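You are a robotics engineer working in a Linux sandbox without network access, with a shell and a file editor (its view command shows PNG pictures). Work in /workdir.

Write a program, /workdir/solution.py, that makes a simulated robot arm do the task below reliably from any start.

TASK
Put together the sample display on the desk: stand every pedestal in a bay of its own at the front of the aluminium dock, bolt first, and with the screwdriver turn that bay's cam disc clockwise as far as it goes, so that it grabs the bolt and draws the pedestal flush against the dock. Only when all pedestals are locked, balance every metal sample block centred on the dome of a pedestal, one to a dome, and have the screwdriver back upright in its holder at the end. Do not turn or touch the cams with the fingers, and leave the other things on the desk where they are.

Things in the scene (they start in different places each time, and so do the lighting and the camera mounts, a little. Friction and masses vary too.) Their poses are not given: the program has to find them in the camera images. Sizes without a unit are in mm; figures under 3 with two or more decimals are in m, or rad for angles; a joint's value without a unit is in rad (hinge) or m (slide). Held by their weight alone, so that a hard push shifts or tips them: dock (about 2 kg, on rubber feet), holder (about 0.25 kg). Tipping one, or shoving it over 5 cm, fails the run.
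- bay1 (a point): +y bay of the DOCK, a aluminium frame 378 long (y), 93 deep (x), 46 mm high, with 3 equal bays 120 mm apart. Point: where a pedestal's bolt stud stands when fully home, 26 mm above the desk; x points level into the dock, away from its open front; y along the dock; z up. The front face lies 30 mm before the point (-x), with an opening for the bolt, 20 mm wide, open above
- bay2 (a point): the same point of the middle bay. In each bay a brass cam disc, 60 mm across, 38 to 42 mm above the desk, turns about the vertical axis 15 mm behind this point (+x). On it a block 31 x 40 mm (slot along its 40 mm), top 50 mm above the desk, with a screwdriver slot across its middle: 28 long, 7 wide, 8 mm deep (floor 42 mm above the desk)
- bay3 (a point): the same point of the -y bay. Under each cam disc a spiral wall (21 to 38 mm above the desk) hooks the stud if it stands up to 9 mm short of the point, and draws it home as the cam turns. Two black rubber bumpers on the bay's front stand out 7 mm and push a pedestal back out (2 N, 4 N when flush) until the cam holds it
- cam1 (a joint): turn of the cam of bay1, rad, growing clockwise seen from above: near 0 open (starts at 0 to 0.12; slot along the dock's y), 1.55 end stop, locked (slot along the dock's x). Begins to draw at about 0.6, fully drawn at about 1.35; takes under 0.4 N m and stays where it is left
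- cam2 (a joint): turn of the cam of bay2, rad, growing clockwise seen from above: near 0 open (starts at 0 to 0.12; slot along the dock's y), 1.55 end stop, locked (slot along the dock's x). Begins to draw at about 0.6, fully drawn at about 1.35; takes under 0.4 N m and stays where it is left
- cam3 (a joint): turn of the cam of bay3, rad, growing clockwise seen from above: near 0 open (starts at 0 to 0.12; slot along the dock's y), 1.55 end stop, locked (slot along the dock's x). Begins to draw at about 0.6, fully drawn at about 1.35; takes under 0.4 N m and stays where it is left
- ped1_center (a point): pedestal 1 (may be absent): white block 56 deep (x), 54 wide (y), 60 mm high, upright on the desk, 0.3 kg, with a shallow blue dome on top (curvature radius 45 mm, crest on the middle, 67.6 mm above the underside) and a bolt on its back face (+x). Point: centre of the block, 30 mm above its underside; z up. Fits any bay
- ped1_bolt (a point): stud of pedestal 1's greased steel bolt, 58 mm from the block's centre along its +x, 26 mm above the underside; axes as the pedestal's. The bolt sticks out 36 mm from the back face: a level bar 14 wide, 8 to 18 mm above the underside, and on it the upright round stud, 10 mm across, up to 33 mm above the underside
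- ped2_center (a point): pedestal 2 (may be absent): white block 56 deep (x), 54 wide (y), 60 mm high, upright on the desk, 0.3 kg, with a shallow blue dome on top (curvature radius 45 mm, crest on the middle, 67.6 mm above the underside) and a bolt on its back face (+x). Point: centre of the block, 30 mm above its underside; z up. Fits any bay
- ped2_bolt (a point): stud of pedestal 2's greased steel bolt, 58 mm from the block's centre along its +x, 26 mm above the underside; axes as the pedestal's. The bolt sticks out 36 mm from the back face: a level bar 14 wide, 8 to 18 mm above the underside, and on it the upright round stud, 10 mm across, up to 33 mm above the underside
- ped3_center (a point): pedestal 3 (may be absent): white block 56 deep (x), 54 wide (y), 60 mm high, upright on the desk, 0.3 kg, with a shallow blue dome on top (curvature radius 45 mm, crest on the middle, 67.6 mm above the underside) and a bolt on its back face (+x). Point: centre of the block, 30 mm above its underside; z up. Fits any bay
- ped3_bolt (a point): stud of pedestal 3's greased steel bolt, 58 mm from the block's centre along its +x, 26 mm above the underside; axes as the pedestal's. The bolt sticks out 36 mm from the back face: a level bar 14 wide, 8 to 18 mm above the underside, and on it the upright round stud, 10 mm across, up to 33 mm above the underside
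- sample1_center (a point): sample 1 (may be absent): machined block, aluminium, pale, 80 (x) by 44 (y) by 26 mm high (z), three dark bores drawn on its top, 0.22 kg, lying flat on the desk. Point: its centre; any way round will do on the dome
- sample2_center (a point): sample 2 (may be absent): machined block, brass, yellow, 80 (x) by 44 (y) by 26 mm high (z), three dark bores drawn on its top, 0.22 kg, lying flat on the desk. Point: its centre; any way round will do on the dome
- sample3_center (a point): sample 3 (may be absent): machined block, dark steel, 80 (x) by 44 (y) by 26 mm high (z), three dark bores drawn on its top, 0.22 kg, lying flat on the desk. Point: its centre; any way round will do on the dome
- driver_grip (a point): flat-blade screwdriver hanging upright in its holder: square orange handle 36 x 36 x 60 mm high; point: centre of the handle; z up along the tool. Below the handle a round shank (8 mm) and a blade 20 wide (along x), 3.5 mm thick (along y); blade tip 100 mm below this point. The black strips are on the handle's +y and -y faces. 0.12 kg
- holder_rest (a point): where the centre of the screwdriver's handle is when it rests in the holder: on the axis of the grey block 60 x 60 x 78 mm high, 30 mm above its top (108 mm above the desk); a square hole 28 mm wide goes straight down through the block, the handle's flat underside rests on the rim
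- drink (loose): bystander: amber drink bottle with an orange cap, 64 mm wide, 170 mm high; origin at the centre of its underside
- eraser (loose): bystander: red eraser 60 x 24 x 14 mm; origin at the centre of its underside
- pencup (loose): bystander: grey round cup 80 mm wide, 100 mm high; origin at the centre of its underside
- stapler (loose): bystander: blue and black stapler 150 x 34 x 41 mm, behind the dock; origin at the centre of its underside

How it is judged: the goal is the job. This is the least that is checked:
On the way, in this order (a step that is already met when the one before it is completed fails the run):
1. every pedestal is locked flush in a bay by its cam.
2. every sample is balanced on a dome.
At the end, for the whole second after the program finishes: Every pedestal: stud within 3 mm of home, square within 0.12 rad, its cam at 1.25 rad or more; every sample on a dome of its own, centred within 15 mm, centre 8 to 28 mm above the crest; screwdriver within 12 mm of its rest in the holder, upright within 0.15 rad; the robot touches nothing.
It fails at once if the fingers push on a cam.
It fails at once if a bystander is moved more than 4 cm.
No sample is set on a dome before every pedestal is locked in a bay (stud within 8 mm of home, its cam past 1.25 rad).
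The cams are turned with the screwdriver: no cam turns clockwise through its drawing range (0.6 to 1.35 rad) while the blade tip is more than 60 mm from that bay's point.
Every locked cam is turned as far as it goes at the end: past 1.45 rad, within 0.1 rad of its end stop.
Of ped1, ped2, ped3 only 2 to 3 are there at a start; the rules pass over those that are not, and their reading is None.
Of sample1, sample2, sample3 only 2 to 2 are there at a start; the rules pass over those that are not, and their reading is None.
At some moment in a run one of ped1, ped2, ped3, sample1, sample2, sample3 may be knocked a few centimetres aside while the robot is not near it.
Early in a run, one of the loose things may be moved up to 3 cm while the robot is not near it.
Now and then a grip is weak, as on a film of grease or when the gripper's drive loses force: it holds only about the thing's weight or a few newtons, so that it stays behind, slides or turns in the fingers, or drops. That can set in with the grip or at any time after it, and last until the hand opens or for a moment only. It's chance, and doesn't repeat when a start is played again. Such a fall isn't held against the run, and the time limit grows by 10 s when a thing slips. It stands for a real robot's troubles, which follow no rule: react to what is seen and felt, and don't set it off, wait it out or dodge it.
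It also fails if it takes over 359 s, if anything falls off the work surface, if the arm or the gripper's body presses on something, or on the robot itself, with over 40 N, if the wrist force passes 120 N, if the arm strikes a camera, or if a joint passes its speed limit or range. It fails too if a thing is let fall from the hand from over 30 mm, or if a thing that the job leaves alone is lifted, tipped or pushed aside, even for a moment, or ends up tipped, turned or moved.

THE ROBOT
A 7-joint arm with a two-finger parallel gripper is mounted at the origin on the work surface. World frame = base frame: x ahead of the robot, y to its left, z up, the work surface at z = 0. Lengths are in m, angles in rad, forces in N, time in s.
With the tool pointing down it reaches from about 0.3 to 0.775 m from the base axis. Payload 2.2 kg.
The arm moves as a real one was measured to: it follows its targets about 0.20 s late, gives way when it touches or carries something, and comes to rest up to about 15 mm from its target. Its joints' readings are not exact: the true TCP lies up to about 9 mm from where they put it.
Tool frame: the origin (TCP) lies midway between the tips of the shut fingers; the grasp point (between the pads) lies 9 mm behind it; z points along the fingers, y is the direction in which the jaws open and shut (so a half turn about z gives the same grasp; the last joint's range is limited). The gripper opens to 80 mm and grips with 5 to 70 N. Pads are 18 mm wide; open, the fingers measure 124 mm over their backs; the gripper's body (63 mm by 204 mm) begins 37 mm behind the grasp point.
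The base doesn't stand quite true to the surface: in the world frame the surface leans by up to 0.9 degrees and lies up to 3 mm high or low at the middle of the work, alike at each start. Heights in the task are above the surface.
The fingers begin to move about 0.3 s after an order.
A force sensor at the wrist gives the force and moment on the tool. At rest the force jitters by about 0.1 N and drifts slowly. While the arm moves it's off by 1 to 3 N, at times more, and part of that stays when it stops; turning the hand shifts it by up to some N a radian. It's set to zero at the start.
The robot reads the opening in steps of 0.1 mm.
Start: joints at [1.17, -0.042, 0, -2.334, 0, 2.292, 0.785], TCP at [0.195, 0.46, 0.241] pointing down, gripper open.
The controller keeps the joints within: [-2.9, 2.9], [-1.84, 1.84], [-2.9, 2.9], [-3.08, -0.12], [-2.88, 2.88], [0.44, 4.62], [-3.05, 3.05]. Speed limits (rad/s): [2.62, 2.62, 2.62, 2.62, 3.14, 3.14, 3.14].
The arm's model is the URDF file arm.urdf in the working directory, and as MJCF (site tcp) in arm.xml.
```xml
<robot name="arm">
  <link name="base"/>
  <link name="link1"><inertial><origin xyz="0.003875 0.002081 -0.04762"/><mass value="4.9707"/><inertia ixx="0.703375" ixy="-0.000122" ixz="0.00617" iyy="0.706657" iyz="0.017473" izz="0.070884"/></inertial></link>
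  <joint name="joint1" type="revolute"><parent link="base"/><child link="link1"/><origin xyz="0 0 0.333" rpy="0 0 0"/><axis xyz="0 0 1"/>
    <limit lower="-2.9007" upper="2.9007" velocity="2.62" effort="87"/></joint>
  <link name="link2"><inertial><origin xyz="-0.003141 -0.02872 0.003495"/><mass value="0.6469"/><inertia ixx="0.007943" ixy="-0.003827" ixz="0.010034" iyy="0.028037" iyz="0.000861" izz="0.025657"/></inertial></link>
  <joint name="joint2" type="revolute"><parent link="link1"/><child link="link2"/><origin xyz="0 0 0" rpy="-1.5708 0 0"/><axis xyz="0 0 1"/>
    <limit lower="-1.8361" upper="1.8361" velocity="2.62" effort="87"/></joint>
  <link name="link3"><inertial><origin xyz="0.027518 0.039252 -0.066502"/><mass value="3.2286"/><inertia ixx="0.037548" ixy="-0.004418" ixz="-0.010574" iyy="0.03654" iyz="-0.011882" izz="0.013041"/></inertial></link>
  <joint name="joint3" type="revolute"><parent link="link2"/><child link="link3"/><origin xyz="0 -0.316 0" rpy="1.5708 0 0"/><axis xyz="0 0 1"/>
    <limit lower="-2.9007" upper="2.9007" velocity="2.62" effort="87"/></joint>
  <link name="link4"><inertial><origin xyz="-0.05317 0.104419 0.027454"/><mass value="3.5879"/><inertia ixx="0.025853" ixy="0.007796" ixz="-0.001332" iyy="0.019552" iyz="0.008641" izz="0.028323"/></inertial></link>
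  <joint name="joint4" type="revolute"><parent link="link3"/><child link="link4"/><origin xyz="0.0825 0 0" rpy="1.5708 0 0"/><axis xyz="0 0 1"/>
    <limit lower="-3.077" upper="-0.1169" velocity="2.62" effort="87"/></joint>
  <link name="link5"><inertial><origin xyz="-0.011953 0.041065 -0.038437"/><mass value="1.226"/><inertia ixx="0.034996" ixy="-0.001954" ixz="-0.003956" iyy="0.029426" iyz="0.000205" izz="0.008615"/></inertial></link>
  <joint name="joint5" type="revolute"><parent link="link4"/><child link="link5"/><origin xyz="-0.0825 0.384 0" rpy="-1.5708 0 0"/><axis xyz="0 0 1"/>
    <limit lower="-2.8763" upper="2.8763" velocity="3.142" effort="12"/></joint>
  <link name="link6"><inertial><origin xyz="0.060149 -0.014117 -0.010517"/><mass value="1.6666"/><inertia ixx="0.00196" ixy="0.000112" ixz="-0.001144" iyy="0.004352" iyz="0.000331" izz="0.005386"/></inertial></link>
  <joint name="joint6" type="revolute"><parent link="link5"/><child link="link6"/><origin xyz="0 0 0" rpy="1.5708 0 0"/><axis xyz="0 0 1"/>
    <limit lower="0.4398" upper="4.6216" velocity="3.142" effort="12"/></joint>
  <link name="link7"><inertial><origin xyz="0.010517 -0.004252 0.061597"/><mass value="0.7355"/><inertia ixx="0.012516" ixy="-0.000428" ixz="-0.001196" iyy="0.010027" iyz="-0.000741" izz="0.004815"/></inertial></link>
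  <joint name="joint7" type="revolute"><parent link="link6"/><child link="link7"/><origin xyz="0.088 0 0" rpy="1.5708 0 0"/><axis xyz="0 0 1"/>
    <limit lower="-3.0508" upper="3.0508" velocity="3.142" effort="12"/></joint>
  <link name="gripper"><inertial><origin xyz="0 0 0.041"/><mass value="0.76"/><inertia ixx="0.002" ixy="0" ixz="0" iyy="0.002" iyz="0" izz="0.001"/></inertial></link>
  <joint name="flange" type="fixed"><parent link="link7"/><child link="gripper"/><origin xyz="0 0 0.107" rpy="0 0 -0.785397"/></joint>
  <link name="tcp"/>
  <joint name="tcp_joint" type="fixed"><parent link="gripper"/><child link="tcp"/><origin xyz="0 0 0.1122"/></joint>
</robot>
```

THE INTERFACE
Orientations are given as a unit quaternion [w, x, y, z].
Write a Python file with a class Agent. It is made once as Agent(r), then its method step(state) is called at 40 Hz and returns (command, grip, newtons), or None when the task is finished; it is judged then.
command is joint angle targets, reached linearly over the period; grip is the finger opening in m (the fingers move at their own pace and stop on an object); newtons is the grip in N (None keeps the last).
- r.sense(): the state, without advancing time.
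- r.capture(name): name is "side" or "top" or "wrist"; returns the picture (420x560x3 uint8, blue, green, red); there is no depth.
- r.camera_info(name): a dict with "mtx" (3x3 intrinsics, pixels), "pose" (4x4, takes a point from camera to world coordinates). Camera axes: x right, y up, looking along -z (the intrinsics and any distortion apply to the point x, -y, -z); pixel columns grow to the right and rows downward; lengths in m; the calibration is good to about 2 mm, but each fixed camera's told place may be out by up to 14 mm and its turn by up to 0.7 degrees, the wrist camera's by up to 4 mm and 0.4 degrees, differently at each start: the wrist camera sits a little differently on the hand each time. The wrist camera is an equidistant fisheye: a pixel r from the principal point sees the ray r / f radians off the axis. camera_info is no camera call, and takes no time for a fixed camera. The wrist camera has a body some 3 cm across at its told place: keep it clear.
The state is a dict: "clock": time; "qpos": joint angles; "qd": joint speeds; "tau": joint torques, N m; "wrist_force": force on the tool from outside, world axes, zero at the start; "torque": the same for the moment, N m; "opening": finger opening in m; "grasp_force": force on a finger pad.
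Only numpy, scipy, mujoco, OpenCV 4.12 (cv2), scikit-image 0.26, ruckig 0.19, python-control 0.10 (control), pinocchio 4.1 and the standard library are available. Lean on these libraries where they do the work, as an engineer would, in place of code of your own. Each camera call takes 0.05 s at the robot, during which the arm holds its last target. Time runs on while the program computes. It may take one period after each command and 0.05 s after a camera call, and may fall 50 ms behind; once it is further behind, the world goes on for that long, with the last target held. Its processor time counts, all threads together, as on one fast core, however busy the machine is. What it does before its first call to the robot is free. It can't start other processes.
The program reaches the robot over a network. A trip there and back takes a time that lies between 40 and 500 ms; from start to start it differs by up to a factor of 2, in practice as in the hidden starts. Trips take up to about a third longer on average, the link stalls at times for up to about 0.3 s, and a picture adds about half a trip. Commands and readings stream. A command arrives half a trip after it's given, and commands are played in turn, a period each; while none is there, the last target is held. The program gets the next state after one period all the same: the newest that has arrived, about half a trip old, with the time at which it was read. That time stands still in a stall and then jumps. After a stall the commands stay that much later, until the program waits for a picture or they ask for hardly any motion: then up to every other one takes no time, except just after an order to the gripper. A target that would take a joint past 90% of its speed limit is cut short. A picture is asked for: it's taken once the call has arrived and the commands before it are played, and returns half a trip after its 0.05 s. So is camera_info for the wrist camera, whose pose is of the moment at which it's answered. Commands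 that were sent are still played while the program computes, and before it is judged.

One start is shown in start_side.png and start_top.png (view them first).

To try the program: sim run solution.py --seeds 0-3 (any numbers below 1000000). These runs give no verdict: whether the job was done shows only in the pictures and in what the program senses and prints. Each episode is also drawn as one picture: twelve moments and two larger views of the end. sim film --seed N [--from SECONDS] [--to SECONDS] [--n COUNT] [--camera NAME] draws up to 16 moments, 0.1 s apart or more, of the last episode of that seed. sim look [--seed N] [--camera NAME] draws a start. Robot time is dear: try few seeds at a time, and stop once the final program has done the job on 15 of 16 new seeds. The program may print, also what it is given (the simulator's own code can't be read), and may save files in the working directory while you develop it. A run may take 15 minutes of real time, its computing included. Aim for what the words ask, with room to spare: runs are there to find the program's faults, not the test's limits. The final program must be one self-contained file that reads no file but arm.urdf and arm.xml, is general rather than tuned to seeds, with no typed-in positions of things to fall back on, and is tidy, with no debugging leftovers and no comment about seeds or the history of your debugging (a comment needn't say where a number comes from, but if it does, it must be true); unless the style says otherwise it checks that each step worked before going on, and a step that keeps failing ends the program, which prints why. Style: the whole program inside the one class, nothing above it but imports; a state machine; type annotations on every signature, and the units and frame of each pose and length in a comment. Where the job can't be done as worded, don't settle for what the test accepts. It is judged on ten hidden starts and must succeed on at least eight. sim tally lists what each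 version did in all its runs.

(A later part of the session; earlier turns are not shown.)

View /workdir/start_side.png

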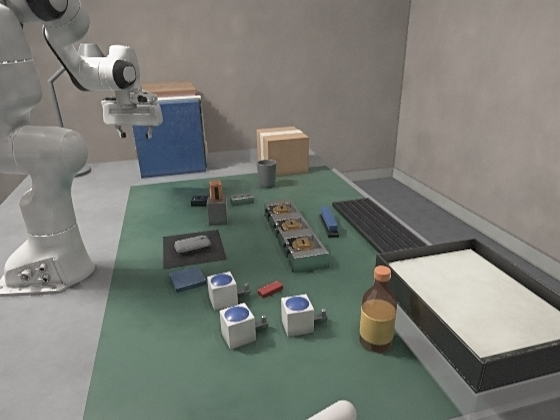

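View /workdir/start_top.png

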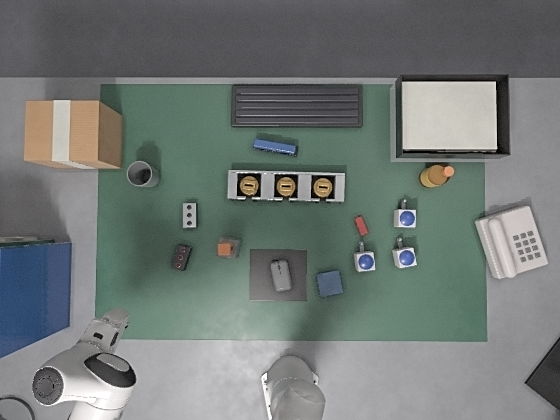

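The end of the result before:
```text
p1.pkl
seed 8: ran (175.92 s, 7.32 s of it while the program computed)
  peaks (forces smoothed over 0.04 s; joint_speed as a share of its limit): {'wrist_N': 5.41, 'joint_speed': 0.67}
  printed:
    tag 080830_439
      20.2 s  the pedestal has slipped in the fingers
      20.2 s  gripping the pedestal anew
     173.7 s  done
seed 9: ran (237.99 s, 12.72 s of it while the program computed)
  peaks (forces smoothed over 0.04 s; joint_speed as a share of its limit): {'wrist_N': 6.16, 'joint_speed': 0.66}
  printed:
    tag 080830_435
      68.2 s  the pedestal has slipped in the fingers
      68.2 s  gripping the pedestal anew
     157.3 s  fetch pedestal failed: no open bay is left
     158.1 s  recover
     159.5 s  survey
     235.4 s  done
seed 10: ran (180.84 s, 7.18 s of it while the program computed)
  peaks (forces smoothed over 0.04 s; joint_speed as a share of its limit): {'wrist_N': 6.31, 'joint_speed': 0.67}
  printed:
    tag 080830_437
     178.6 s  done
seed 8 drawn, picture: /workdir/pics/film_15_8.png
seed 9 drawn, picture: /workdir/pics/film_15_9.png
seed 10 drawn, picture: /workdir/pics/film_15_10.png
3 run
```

```bash
cd /workdir; cat data/080830_435.log | cut -c1-190
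```

View /workdir/pics/film_15_9.png

```text
   0.1 s  calibrate
      8.1 [v3] mount [-0.01   1.154 -0.003] [-0.133  0.187  0.004]
      8.1 [v3] things {'pedestal': [array([ 388. , -378. ,    7.2,    0. ,    0. ,  -21.5]), array([ 522. , -374. ,    7.2,    0. ,    0. ,   14.3]), array([ 392. , -218. ,    7.2,    0. ,  
   8.1 s  fetch pedestal
     13.9 [v5] locate pedestal [ 392.  -218.     7.2    0.     0.    28.6] [ 391.1 -218.7    7.8   -0.     0.    22.5] 0.993
     15.7 [v6] grasp pedestal [ 390.7 -217.6    7.1   -0.     0.1   22.6] 0.937 [ 0.  0. 30.  0.  0.  0.]
     18.8 [v7] closed 0.054 [ -0.2   0.  -29.6   0.    0.    0. ] [ -0.5   0.2 -29.4  -0.1   0.   -0. ] 0.815
     20.0 [v8] grip [-0.237  0.007  0.079  0.545] 0.833
  20.0 s  seat pedestal
     23.7 [v9] grip [-0.289 -0.106  0.133  0.536] 0.769
     23.7 [v9] dock [621.3 -24.8   8.6  -0.1  -0.6   3.2] 0.85
     24.3 [v9] align (array([-0. , -0.2,  0.4,  0. ]), 0)
     26.9 [v9] touch the desk in front of the bay True [-0.089  0.256 -0.724 -0.316] [-0.586  0.05   2.512  0.033  0.058  0.014]
     27.8 [v10] rescan [-0.105 -0.137  0.388  0.668] 0.63 0.63
     27.8 [v10] grip [-0.105 -0.137  0.388  0.668] 0.63
     27.8 [v10] dock [620.8 -24.4   8.5   0.2  -0.7   3. ] 0.725
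  31.4 s  inspect
     33.7 [v11] dock [623.5 -26.2   8.   -0.1  -0.7   3.2] 0.985
     33.7 [v11] slot [-0.1  0.1  0.  -0.  -0.  -4.3] 1.0
     33.7 [v11] ped [-6.938  1.54   0.011] 0.022 0.88
     33.7 [v11] slot [ 0.  -0.  -0.   0.   0.  -5.2] 1.0
     33.7 [v11] slot [-0.  -0.1  0.   0.  -0.  -0.8] 1.0
  33.7 s  fetch pedestal
     36.5 [v13] locate pedestal [ 522.  -374.     8.     0.     0.    14.3] [ 520.7 -376.     7.5   -0.1    0.    14.7] 0.986
     38.3 [v14] grasp pedestal [ 520.5 -374.7    7.2   -0.     0.1   14.7] 0.882 [ 0.  0. 30.  0.  0.  0.]
     41.3 [v15] closed 0.054 [  0.4   0.  -30.3   0.    0.    0. ] [  0.2   0.3 -30.   -0.1   0.1  -0. ] 0.833
     42.4 [v16] grip [-0.054 -0.005  0.319  0.618] 0.926
  42.4 s  seat pedestal
     46.1 [v17] grip [-0.035 -0.112  0.313  0.473] 0.731
     46.1 [v17] dock [623.  -25.8   8.1  -0.2  -0.7   3.2] 0.87
     47.4 [v17] align (array([-0. , -0.3,  0.2,  0.1]), 1)
     50.2 [v17] touch the desk in front of the bay True [ 0.403  0.36  -0.934 -0.899] [-0.271  0.142  2.343  0.059  0.065  0.013]
     51.1 [v18] rescan [ 0.237 -0.187  0.708  0.574] 0.63 0.63
     51.1 [v18] grip [ 0.237 -0.187  0.708  0.574] 0.63
     51.1 [v18] dock [622.9 -25.2   8.5   0.   -0.6   3.1] 0.802
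  54.8 s  inspect
     57.1 [v19] dock [623.4 -26.2   8.   -0.2  -0.6   3.2] 0.981
     57.1 [v19] slot [-0.   0.1  0.  -0.  -0.  -4.5] 1.0
     57.1 [v19] ped [-7.024  1.066 -0.013] 0.013 0.85
     57.1 [v19] slot [ 0.1 -0.  -0.   0.   0.  -5.4] 1.0
     57.1 [v19] ped [-7.474  0.384 -0.001] 0.007 1.0
     57.1 [v19] slot [-0.1 -0.   0.   0.  -0.  -0.1] 1.0
  57.1 s  fetch pedestal
     60.0 [v21] locate pedestal [ 388.  -378.     8.     0.     0.   -21.5] [ 385.6 -378.2    8.5    0.    -0.   -25.8] 0.848
     63.9 [v22] grasp pedestal [ 385.9 -377.3    7.7   -0.    -0.   -26.7] 0.898 [ 0.  0. 30.  0.  0.  0.]
     67.0 [v23] closed 0.054 [ -0.2  -0.  -30.2   0.    0.    0. ] [ -0.7   0.2 -29.5  -0.   -0.    0.1] 0.806
     68.2 [v24] grip [-0.719 -0.206 -5.974  0.382] 0.926
  68.2 s  the pedestal has slipped in the fingers
  68.2 s  gripping the pedestal anew
     71.2 [v25] closed 0.054 [ -0.7   0.2 -29.5  -0.   -0.    0.1] [ -0.9   0.  -29.8  -0.1  -0.   -0.1] 0.843
     72.4 [v26] grip [-0.145  0.04  -0.156  0.181] 0.87
  72.4 s  seat pedestal
     75.7 [v27] rescan [-0.014  0.1    0.282  0.631] 0.667 0.657
     75.7 [v27] grip [-0.065  0.122  0.029  0.4  ] 0.657
     75.7 [v27] dock [624.6 -26.8   7.6  -0.4  -0.6   3.3] 0.847
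     76.7 [v27] align (array([-0.3, -0.6, -0. ,  0.1]), 0)
     79.3 [v27] touch the desk in front of the bay True [-0.215 -0.228 -0.72  -4.165] [-0.751  0.194  2.935  0.089  0.177  0.011]
     80.2 [v28] rescan [0.106 0.06  0.162 0.336] 0.574 0.574
     80.2 [v28] grip [0.106 0.06  0.162 0.336] 0.574
     80.2 [v28] dock [624.8 -26.3   7.8  -0.4  -0.5   3.1] 0.706
  83.7 s  inspect
     86.2 [v29] dock [623.4 -26.1   8.   -0.2  -0.6   3.2] 0.98
     86.2 [v29] slot [-0.1  0.1  0.  -0.  -0.  -4.1] 1.0
     86.2 [v29] ped [-6.887  0.788 -0.009] 0.01 0.87
     86.2 [v29] slot [ 0.  -0.  -0.   0.   0.  -5.3] 1.0
     86.2 [v29] ped [-7.238 -0.151  0.016] -0.002 1.0
     86.2 [v29] slot [-0.1 -0.   0.   0.  -0.  -0.1] 1.0
     86.2 [v29] ped [-6.877  0.013  0.039] 0.007 1.0
  86.2 s  fetch driver
     88.8 [v31] locate driver [424.  180.    7.2   0.    0.  -14.3] [422.6 182.4   7.6  -0.    0.  -20.1] 1.0
     88.8 [v31] holder [421.8 182.9   7.8  -0.   -0.  -14. ] 0.75
     91.0 [v33] grasp driver [422.8 183.1   6.4  -0.    0.  -19.6] 0.974 [  0.   0. 100.   0.   0.   0.]
     94.3 [v34] closed 0.036 [   0.1   -0.  -100.1    0.     0.     0. ] [ -0.   -0.5 -99.4   0.   -0.1   0.1] 0.796
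     95.6 [v35] grip [-0.511 -0.139  0.706  0.824] 0.958
  96.2 s  lock cam
    100.2 [v36] grip [-0.448  0.15   0.515  1.168] 0.959
    100.2 [v36] dock [625.3 -25.7   6.6  -0.3  -0.6   3.1] 1.0
    100.2 [v36] blade [ -0.14    0.045 -91.32 ] 0.732
    102.4 [v36] align (array([-0.4,  0.2,  0.1, -0.1]), 2)
    102.6 [v37] grip [-0.479 -0.091  0.469  0.981] 0.958
    102.6 [v37] dock [625.3 -25.6   5.9  -0.5  -0.6   3.1] 1.0
    102.6 [v37] recheck [ 0.4  0.4 -0.1 -0.1 -0.  -0.1]
    104.5 [v37] touch the floor of the slot True [ 1.183 -0.565  0.595  0.948] [-0.06   0.12   2.024  0.013  0.098  0.008]
    110.4 [v37] turned True 1.847 [-0.412 -0.162 -0.292  0.056 -0.007  0.424]
    112.9 [v38] grip [-0.476 -0.1    0.503  0.408] 0.936
 112.9 s  lock cam
    115.5 [v39] grip [-0.488 -0.079  0.443  0.92 ] 0.979
    115.5 [v39] dock [623.6 -25.1   6.9  -0.5  -0.6   3.2] 1.0
    115.5 [v39] blade [ -0.188   0.393 -91.299] 0.732
    116.3 [v39] align (array([-0. , -0.2, -0. , -0. ]), 0)
    116.5 [v40] grip [-0.46  -0.137  0.485  0.742] 0.958
    116.5 [v40] dock [623.6 -25.1   6.9  -0.5  -0.6   3.2] 1.0
    116.5 [v40] recheck [-0.1  0.1 -0.   0.  -0.  -0. ]
    118.2 [v40] touch the floor of the slot True [0.038 0.25  0.548 0.67 ] [-0.356 -0.067  2.647  0.008  0.132  0.001]
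    124.0 [v40] turned True 1.852 [ 0.221  0.017 -0.053  0.192 -0.12   0.422]
    126.6 [v41] grip [-0.411 -0.231  0.507  0.435] 0.957
 126.6 s  lock cam
    129.2 [v42] grip [-0.47  -0.194  0.531  0.674] 1.0
    129.2 [v42] dock [621.5 -24.6   7.9  -0.6  -0.7   3. ] 0.752
    129.2 [v42] blade [ -0.266   0.482 -91.258] 0.719
    132.3 [v42] align (array([-0.2,  0.2,  0.2,  0.1]), 3)
    132.5 [v43] grip [-0.424 -0.125  0.467  0.649] 0.957
    132.5 [v43] dock [621.4 -24.4   8.3  -0.6  -0.7   3. ] 0.703
    132.5 [v43] recheck [ 0.4  0.2  0.7  0.  -0.   0. ]
    134.3 [v43] touch the floor of the slot True [ 0.686 -0.196  0.629 -0.559] [-0.283 -0.084  2.015 -0.021  0.088  0.   ]
    140.2 [v43] turned True 1.842 [ 0.092  0.53  -0.111  0.321 -0.14   0.431]
    142.8 [v44] grip [-0.433 -0.175  0.446  0.275] 0.915
 142.8 s  lock cam
 142.8 s  return driver
    145.2 [v45] grip [-0.507 -0.259  0.522  0.951] 1.0
    145.2 [v45] holder [422.8 183.2   7.    0.   -0.  -13.8] 0.821
    146.0 [v45] align (array([ 0.3,  0.1,  0.2, -0. ]), 0)
    149.8 [v45] touch the holder's rim True [ 0.076 -0.101  0.205  0.3  ] [-0.332 -0.179  2.161 -0.093  0.176 -0.008]
    152.2 [v46] driver rests [ 1.2 -0.4 -0.4  0.   0.  -0.5] 0.981
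 152.2 s  inspect
    154.4 [v47] dock [623.4 -26.1   8.1  -0.3  -0.7   3.2] 0.988
    154.4 [v47] slot [  0.2   0.    0.   -0.    0.  -88.9] 1.0
    154.4 [v47] ped [ 0.141  5.079 -0.061] 0.031 0.83
    154.4 [v47] slot [  0.1   0.1  -0.   -0.   -0.  -88.7] 1.0
    154.4 [v47] ped [ 0.201  3.195 -0.058] 0.001 0.97
    154.4 [v47] slot [ -0.   -0.   -0.    0.    0.  -88.4] 1.0
    154.4 [v47] ped [ 0.245  3.309 -0.012] 0.0 1.0
 154.4 s  fetch pedestal
    157.3 [v49] locate pedestal [558.8  93.8   6.7  -0.3  -0.7   4.9] [556.3  94.1   8.3  -0.   -0.    2.9] 0.826
 157.3 s  fetch pedestal failed: no open bay is left
 158.1 s  recover
 159.5 s  survey
    161.7 [v50] things {'pedestal': [array([556. ,  92. ,   8.1,   0. ,   0. ,   7.2]), array([566. , -26. ,   8.1,   0. ,   0. ,   7.2]), array([ 574. , -146. ,    8.1,    0. ,    0. ,    7
 161.7 s  inspect
    166.7 [v51] dock [623.5 -26.2   8.1  -0.2  -0.6   3.2] 0.975
    166.7 [v51] slot [  0.    0.1   0.   -0.    0.  -88.9] 1.0
    166.7 [v51] ped [ 0.073  4.861 -0.092] 0.027 0.84
    166.7 [v51] slot [  0.    0.1  -0.   -0.   -0.  -88.8] 1.0
    166.7 [v51] ped [ 0.156  3.09  -0.062] -0.002 0.98
    166.7 [v51] slot [ -0.    0.   -0.    0.    0.  -88.6] 1.0
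    166.7 [v51] ped [-0.084  3.8   -0.049] 0.009 0.98
 166.7 s  centre pedestal
    171.6 [v52] dock [620.5 -24.1   7.7   0.2  -0.7   3.1] 0.776
    171.6 [v52] tap 10.0 1.355 [0.037 0.083 0.731]
    172.3 [v53] dock [620.6 -24.    7.4   0.4  -0.6   3.1] 0.757
    172.3 [v53] tap 10.0 -0.852 [ 0.189 -2.16   0.727]
 173.0 s  centre pedestal
    177.9 [v54] dock [622.4 -24.6   7.9   0.1  -0.5   3.1] 0.789
    177.9 [v54] tap 10.0 2.647 [ 0.026 -1.107  0.263]
    178.6 [v55] dock [622.6 -24.5   8.    0.2  -0.5   3.2] 0.894
    178.6 [v55] tap 10.0 0.196 [-0.147 -3.609  0.309]
 179.2 s  centre pedestal
    184.0 [v56] dock [623.9 -25.2   8.4   0.2  -0.3   3.2] 0.743
    184.0 [v56] tap 10.0 3.068 [-0.175 -0.945 -0.014]
    184.7 [v57] dock [623.7 -25.2   8.7   0.3  -0.2   3.3] 0.809
    184.7 [v57] tap 10.0 1.351 [-0.437 -2.734  0.098]
    185.3 [v58] dock [623.5 -25.2   8.7   0.2   0.1   3.2] 0.812
    185.3 [v58] tap 10.0 -0.632 [-0.659 -4.715  0.305]
 186.0 s  inspect
    188.5 [v59] dock [623.  -25.9   8.3  -0.2   0.    3.1] 1.0
    188.5 [v59] slot [ -0.    0.    0.    0.    0.  -88.7] 1.0
    188.5 [v59] ped [-0.175  1.221 -0.078] 0.037 0.8
    188.5 [v59] slot [ -0.1   0.1  -0.   -0.   -0.  -88.9] 1.0
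    188.5 [v59] ped [-0.112  0.049 -0.092] -0.002 0.97
    188.5 [v59] slot [ -0.2   0.   -0.    0.   -0.  -88.7] 1.0
    188.5 [v59] ped [-0.234 -0.211 -0.028] -0.003 1.0
 188.5 s  fetch sample
    192.0 [v61] locate sample [516.  452.    8.3   0.    0.   20.1] [514.3 455.8   5.6   0.   -0.   20.7] 1.0
    194.2 [v62] grasp sample [513.6 456.5   8.1   0.   -0.2  21.2] 0.813 [-9.  0.  8.  0.  0.  0.]
    197.4 [v63] closed 0.044 [ 9.3 -0.  -8.4  0.   0.   0. ] [ 8.7 -0.1 -7.5 -0.  -0.2  0.1] 0.857
    198.4 [v64] grip [-0.215  0.087 -0.483 -0.34 ] 0.887
 198.4 s  balance sample
    202.6 [v65] grip [-0.062  0.072 -0.329 -0.67 ] 0.906
    202.6 [v65] dock [624.2 -26.3   7.7  -0.4  -0.1   3.3] 0.821
    204.4 [v65] align (array([-0.1, -0.1, -0.1,  0.1]), 2)
    206.4 [v65] touch the dome True [-0.149  0.229 -1.259 -1.089] [-0.007  0.207  1.088  0.015  0.039  0.005]
    206.4 [v65] on dome [-0.149  0.227 -1.259 -1.088]
 207.7 s  inspect
    209.6 [v66] dock [623.2 -25.9   8.2  -0.2  -0.2   3.1] 0.995
    209.6 [v66] slot [  0.    0.1   0.   -0.    0.  -88.7] 1.0
    209.6 [v66] ped [-0.307  0.965 -0.077] 0.028 0.8
    209.6 [v66] slot [ -0.1   0.1  -0.    0.   -0.  -88.7] 1.0
    209.6 [v66] ped [-0.213  0.014 -0.078] -0.002 0.97
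    209.6 [v66] slot [ -0.1  -0.   -0.    0.   -0.  -88.2] 1.0
    209.6 [v66] sample [ 1.9  0.5 -0.6 -1.6 -1.1  1.6] 0.843
 209.6 s  fetch sample
    213.8 [v68] locate sample [366.  372.    8.2   0.    0.   -8.6] [364.5 375.    6.7   0.    0.   -7. ] 0.858
    216.0 [v69] grasp sample [364.5 375.8   7.4   0.   -0.1  -7.2] 0.828 [0. 0. 8. 0. 0. 0.]
    219.2 [v70] closed 0.044 [ 0.6 -0.  -8.5  0.   0.   0. ] [ 0.4 -0.3 -7.  -0.  -0.1 -0.1] 0.921
    220.3 [v71] grip [-0.068  0.069 -0.273 -0.331] 0.933
 220.3 s  balance sample
    224.9 [v72] grip [ 0.084  0.076 -0.012 -0.203] 0.91
    224.9 [v72] dock [622.8 -25.1   8.   -0.2  -0.2   3.3] 0.871
    226.2 [v72] align (array([ 0. , -0.3,  0.1,  0.1]), 1)
    228.1 [v72] touch the dome True [-0.185  0.295 -0.544 -0.904] [-0.033  0.063  1.616  0.01   0.091 -0.008]
    228.1 [v72] on dome [-0.185  0.293 -0.544 -0.904]
 229.4 s  inspect
    231.7 [v73] dock [623.2 -25.9   8.1  -0.2  -0.2   3.2] 0.98
    231.7 [v73] slot [ -0.    0.1   0.   -0.   -0.  -88.8] 1.0
    231.7 [v73] ped [-0.282  0.771 -0.087] 0.025 0.83
    231.7 [v73] slot [ -0.1   0.1  -0.    0.   -0.  -88.4] 1.0
    231.7 [v73] sample [ 2.   0.4  0.4 -1.6  1.   0.4] 0.851
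    231.7 [v73] slot [ -0.2  -0.   -0.    0.   -0.  -88.5] 1.0
    231.7 [v73] sample [ 1.8  0.4 -0.7 -1.4 -1.1  1.5] 0.888
 231.7 s  confirm
    235.4 [v74] dock [623.3 -25.8   8.2  -0.2  -0.2   3.1] 0.975
    235.4 [v74] slot [ -0.    0.1   0.   -0.   -0.  -88.8] 1.0
    235.4 [v74] ped [-0.32   1.04  -0.078] 0.031 0.82
    235.4 [v74] slot [ -0.1   0.1  -0.    0.   -0.  -88.4] 1.0
    235.4 [v74] sample [ 2.2  0.5  0.6 -1.3  0.9  0.5] 0.91
    235.4 [v74] slot [ -0.2   0.   -0.    0.   -0.  -88.7] 1.0
    235.4 [v74] sample [ 1.8  0.4 -0.6 -1.6 -0.9  1.4] 0.881
 235.4 s  done
```

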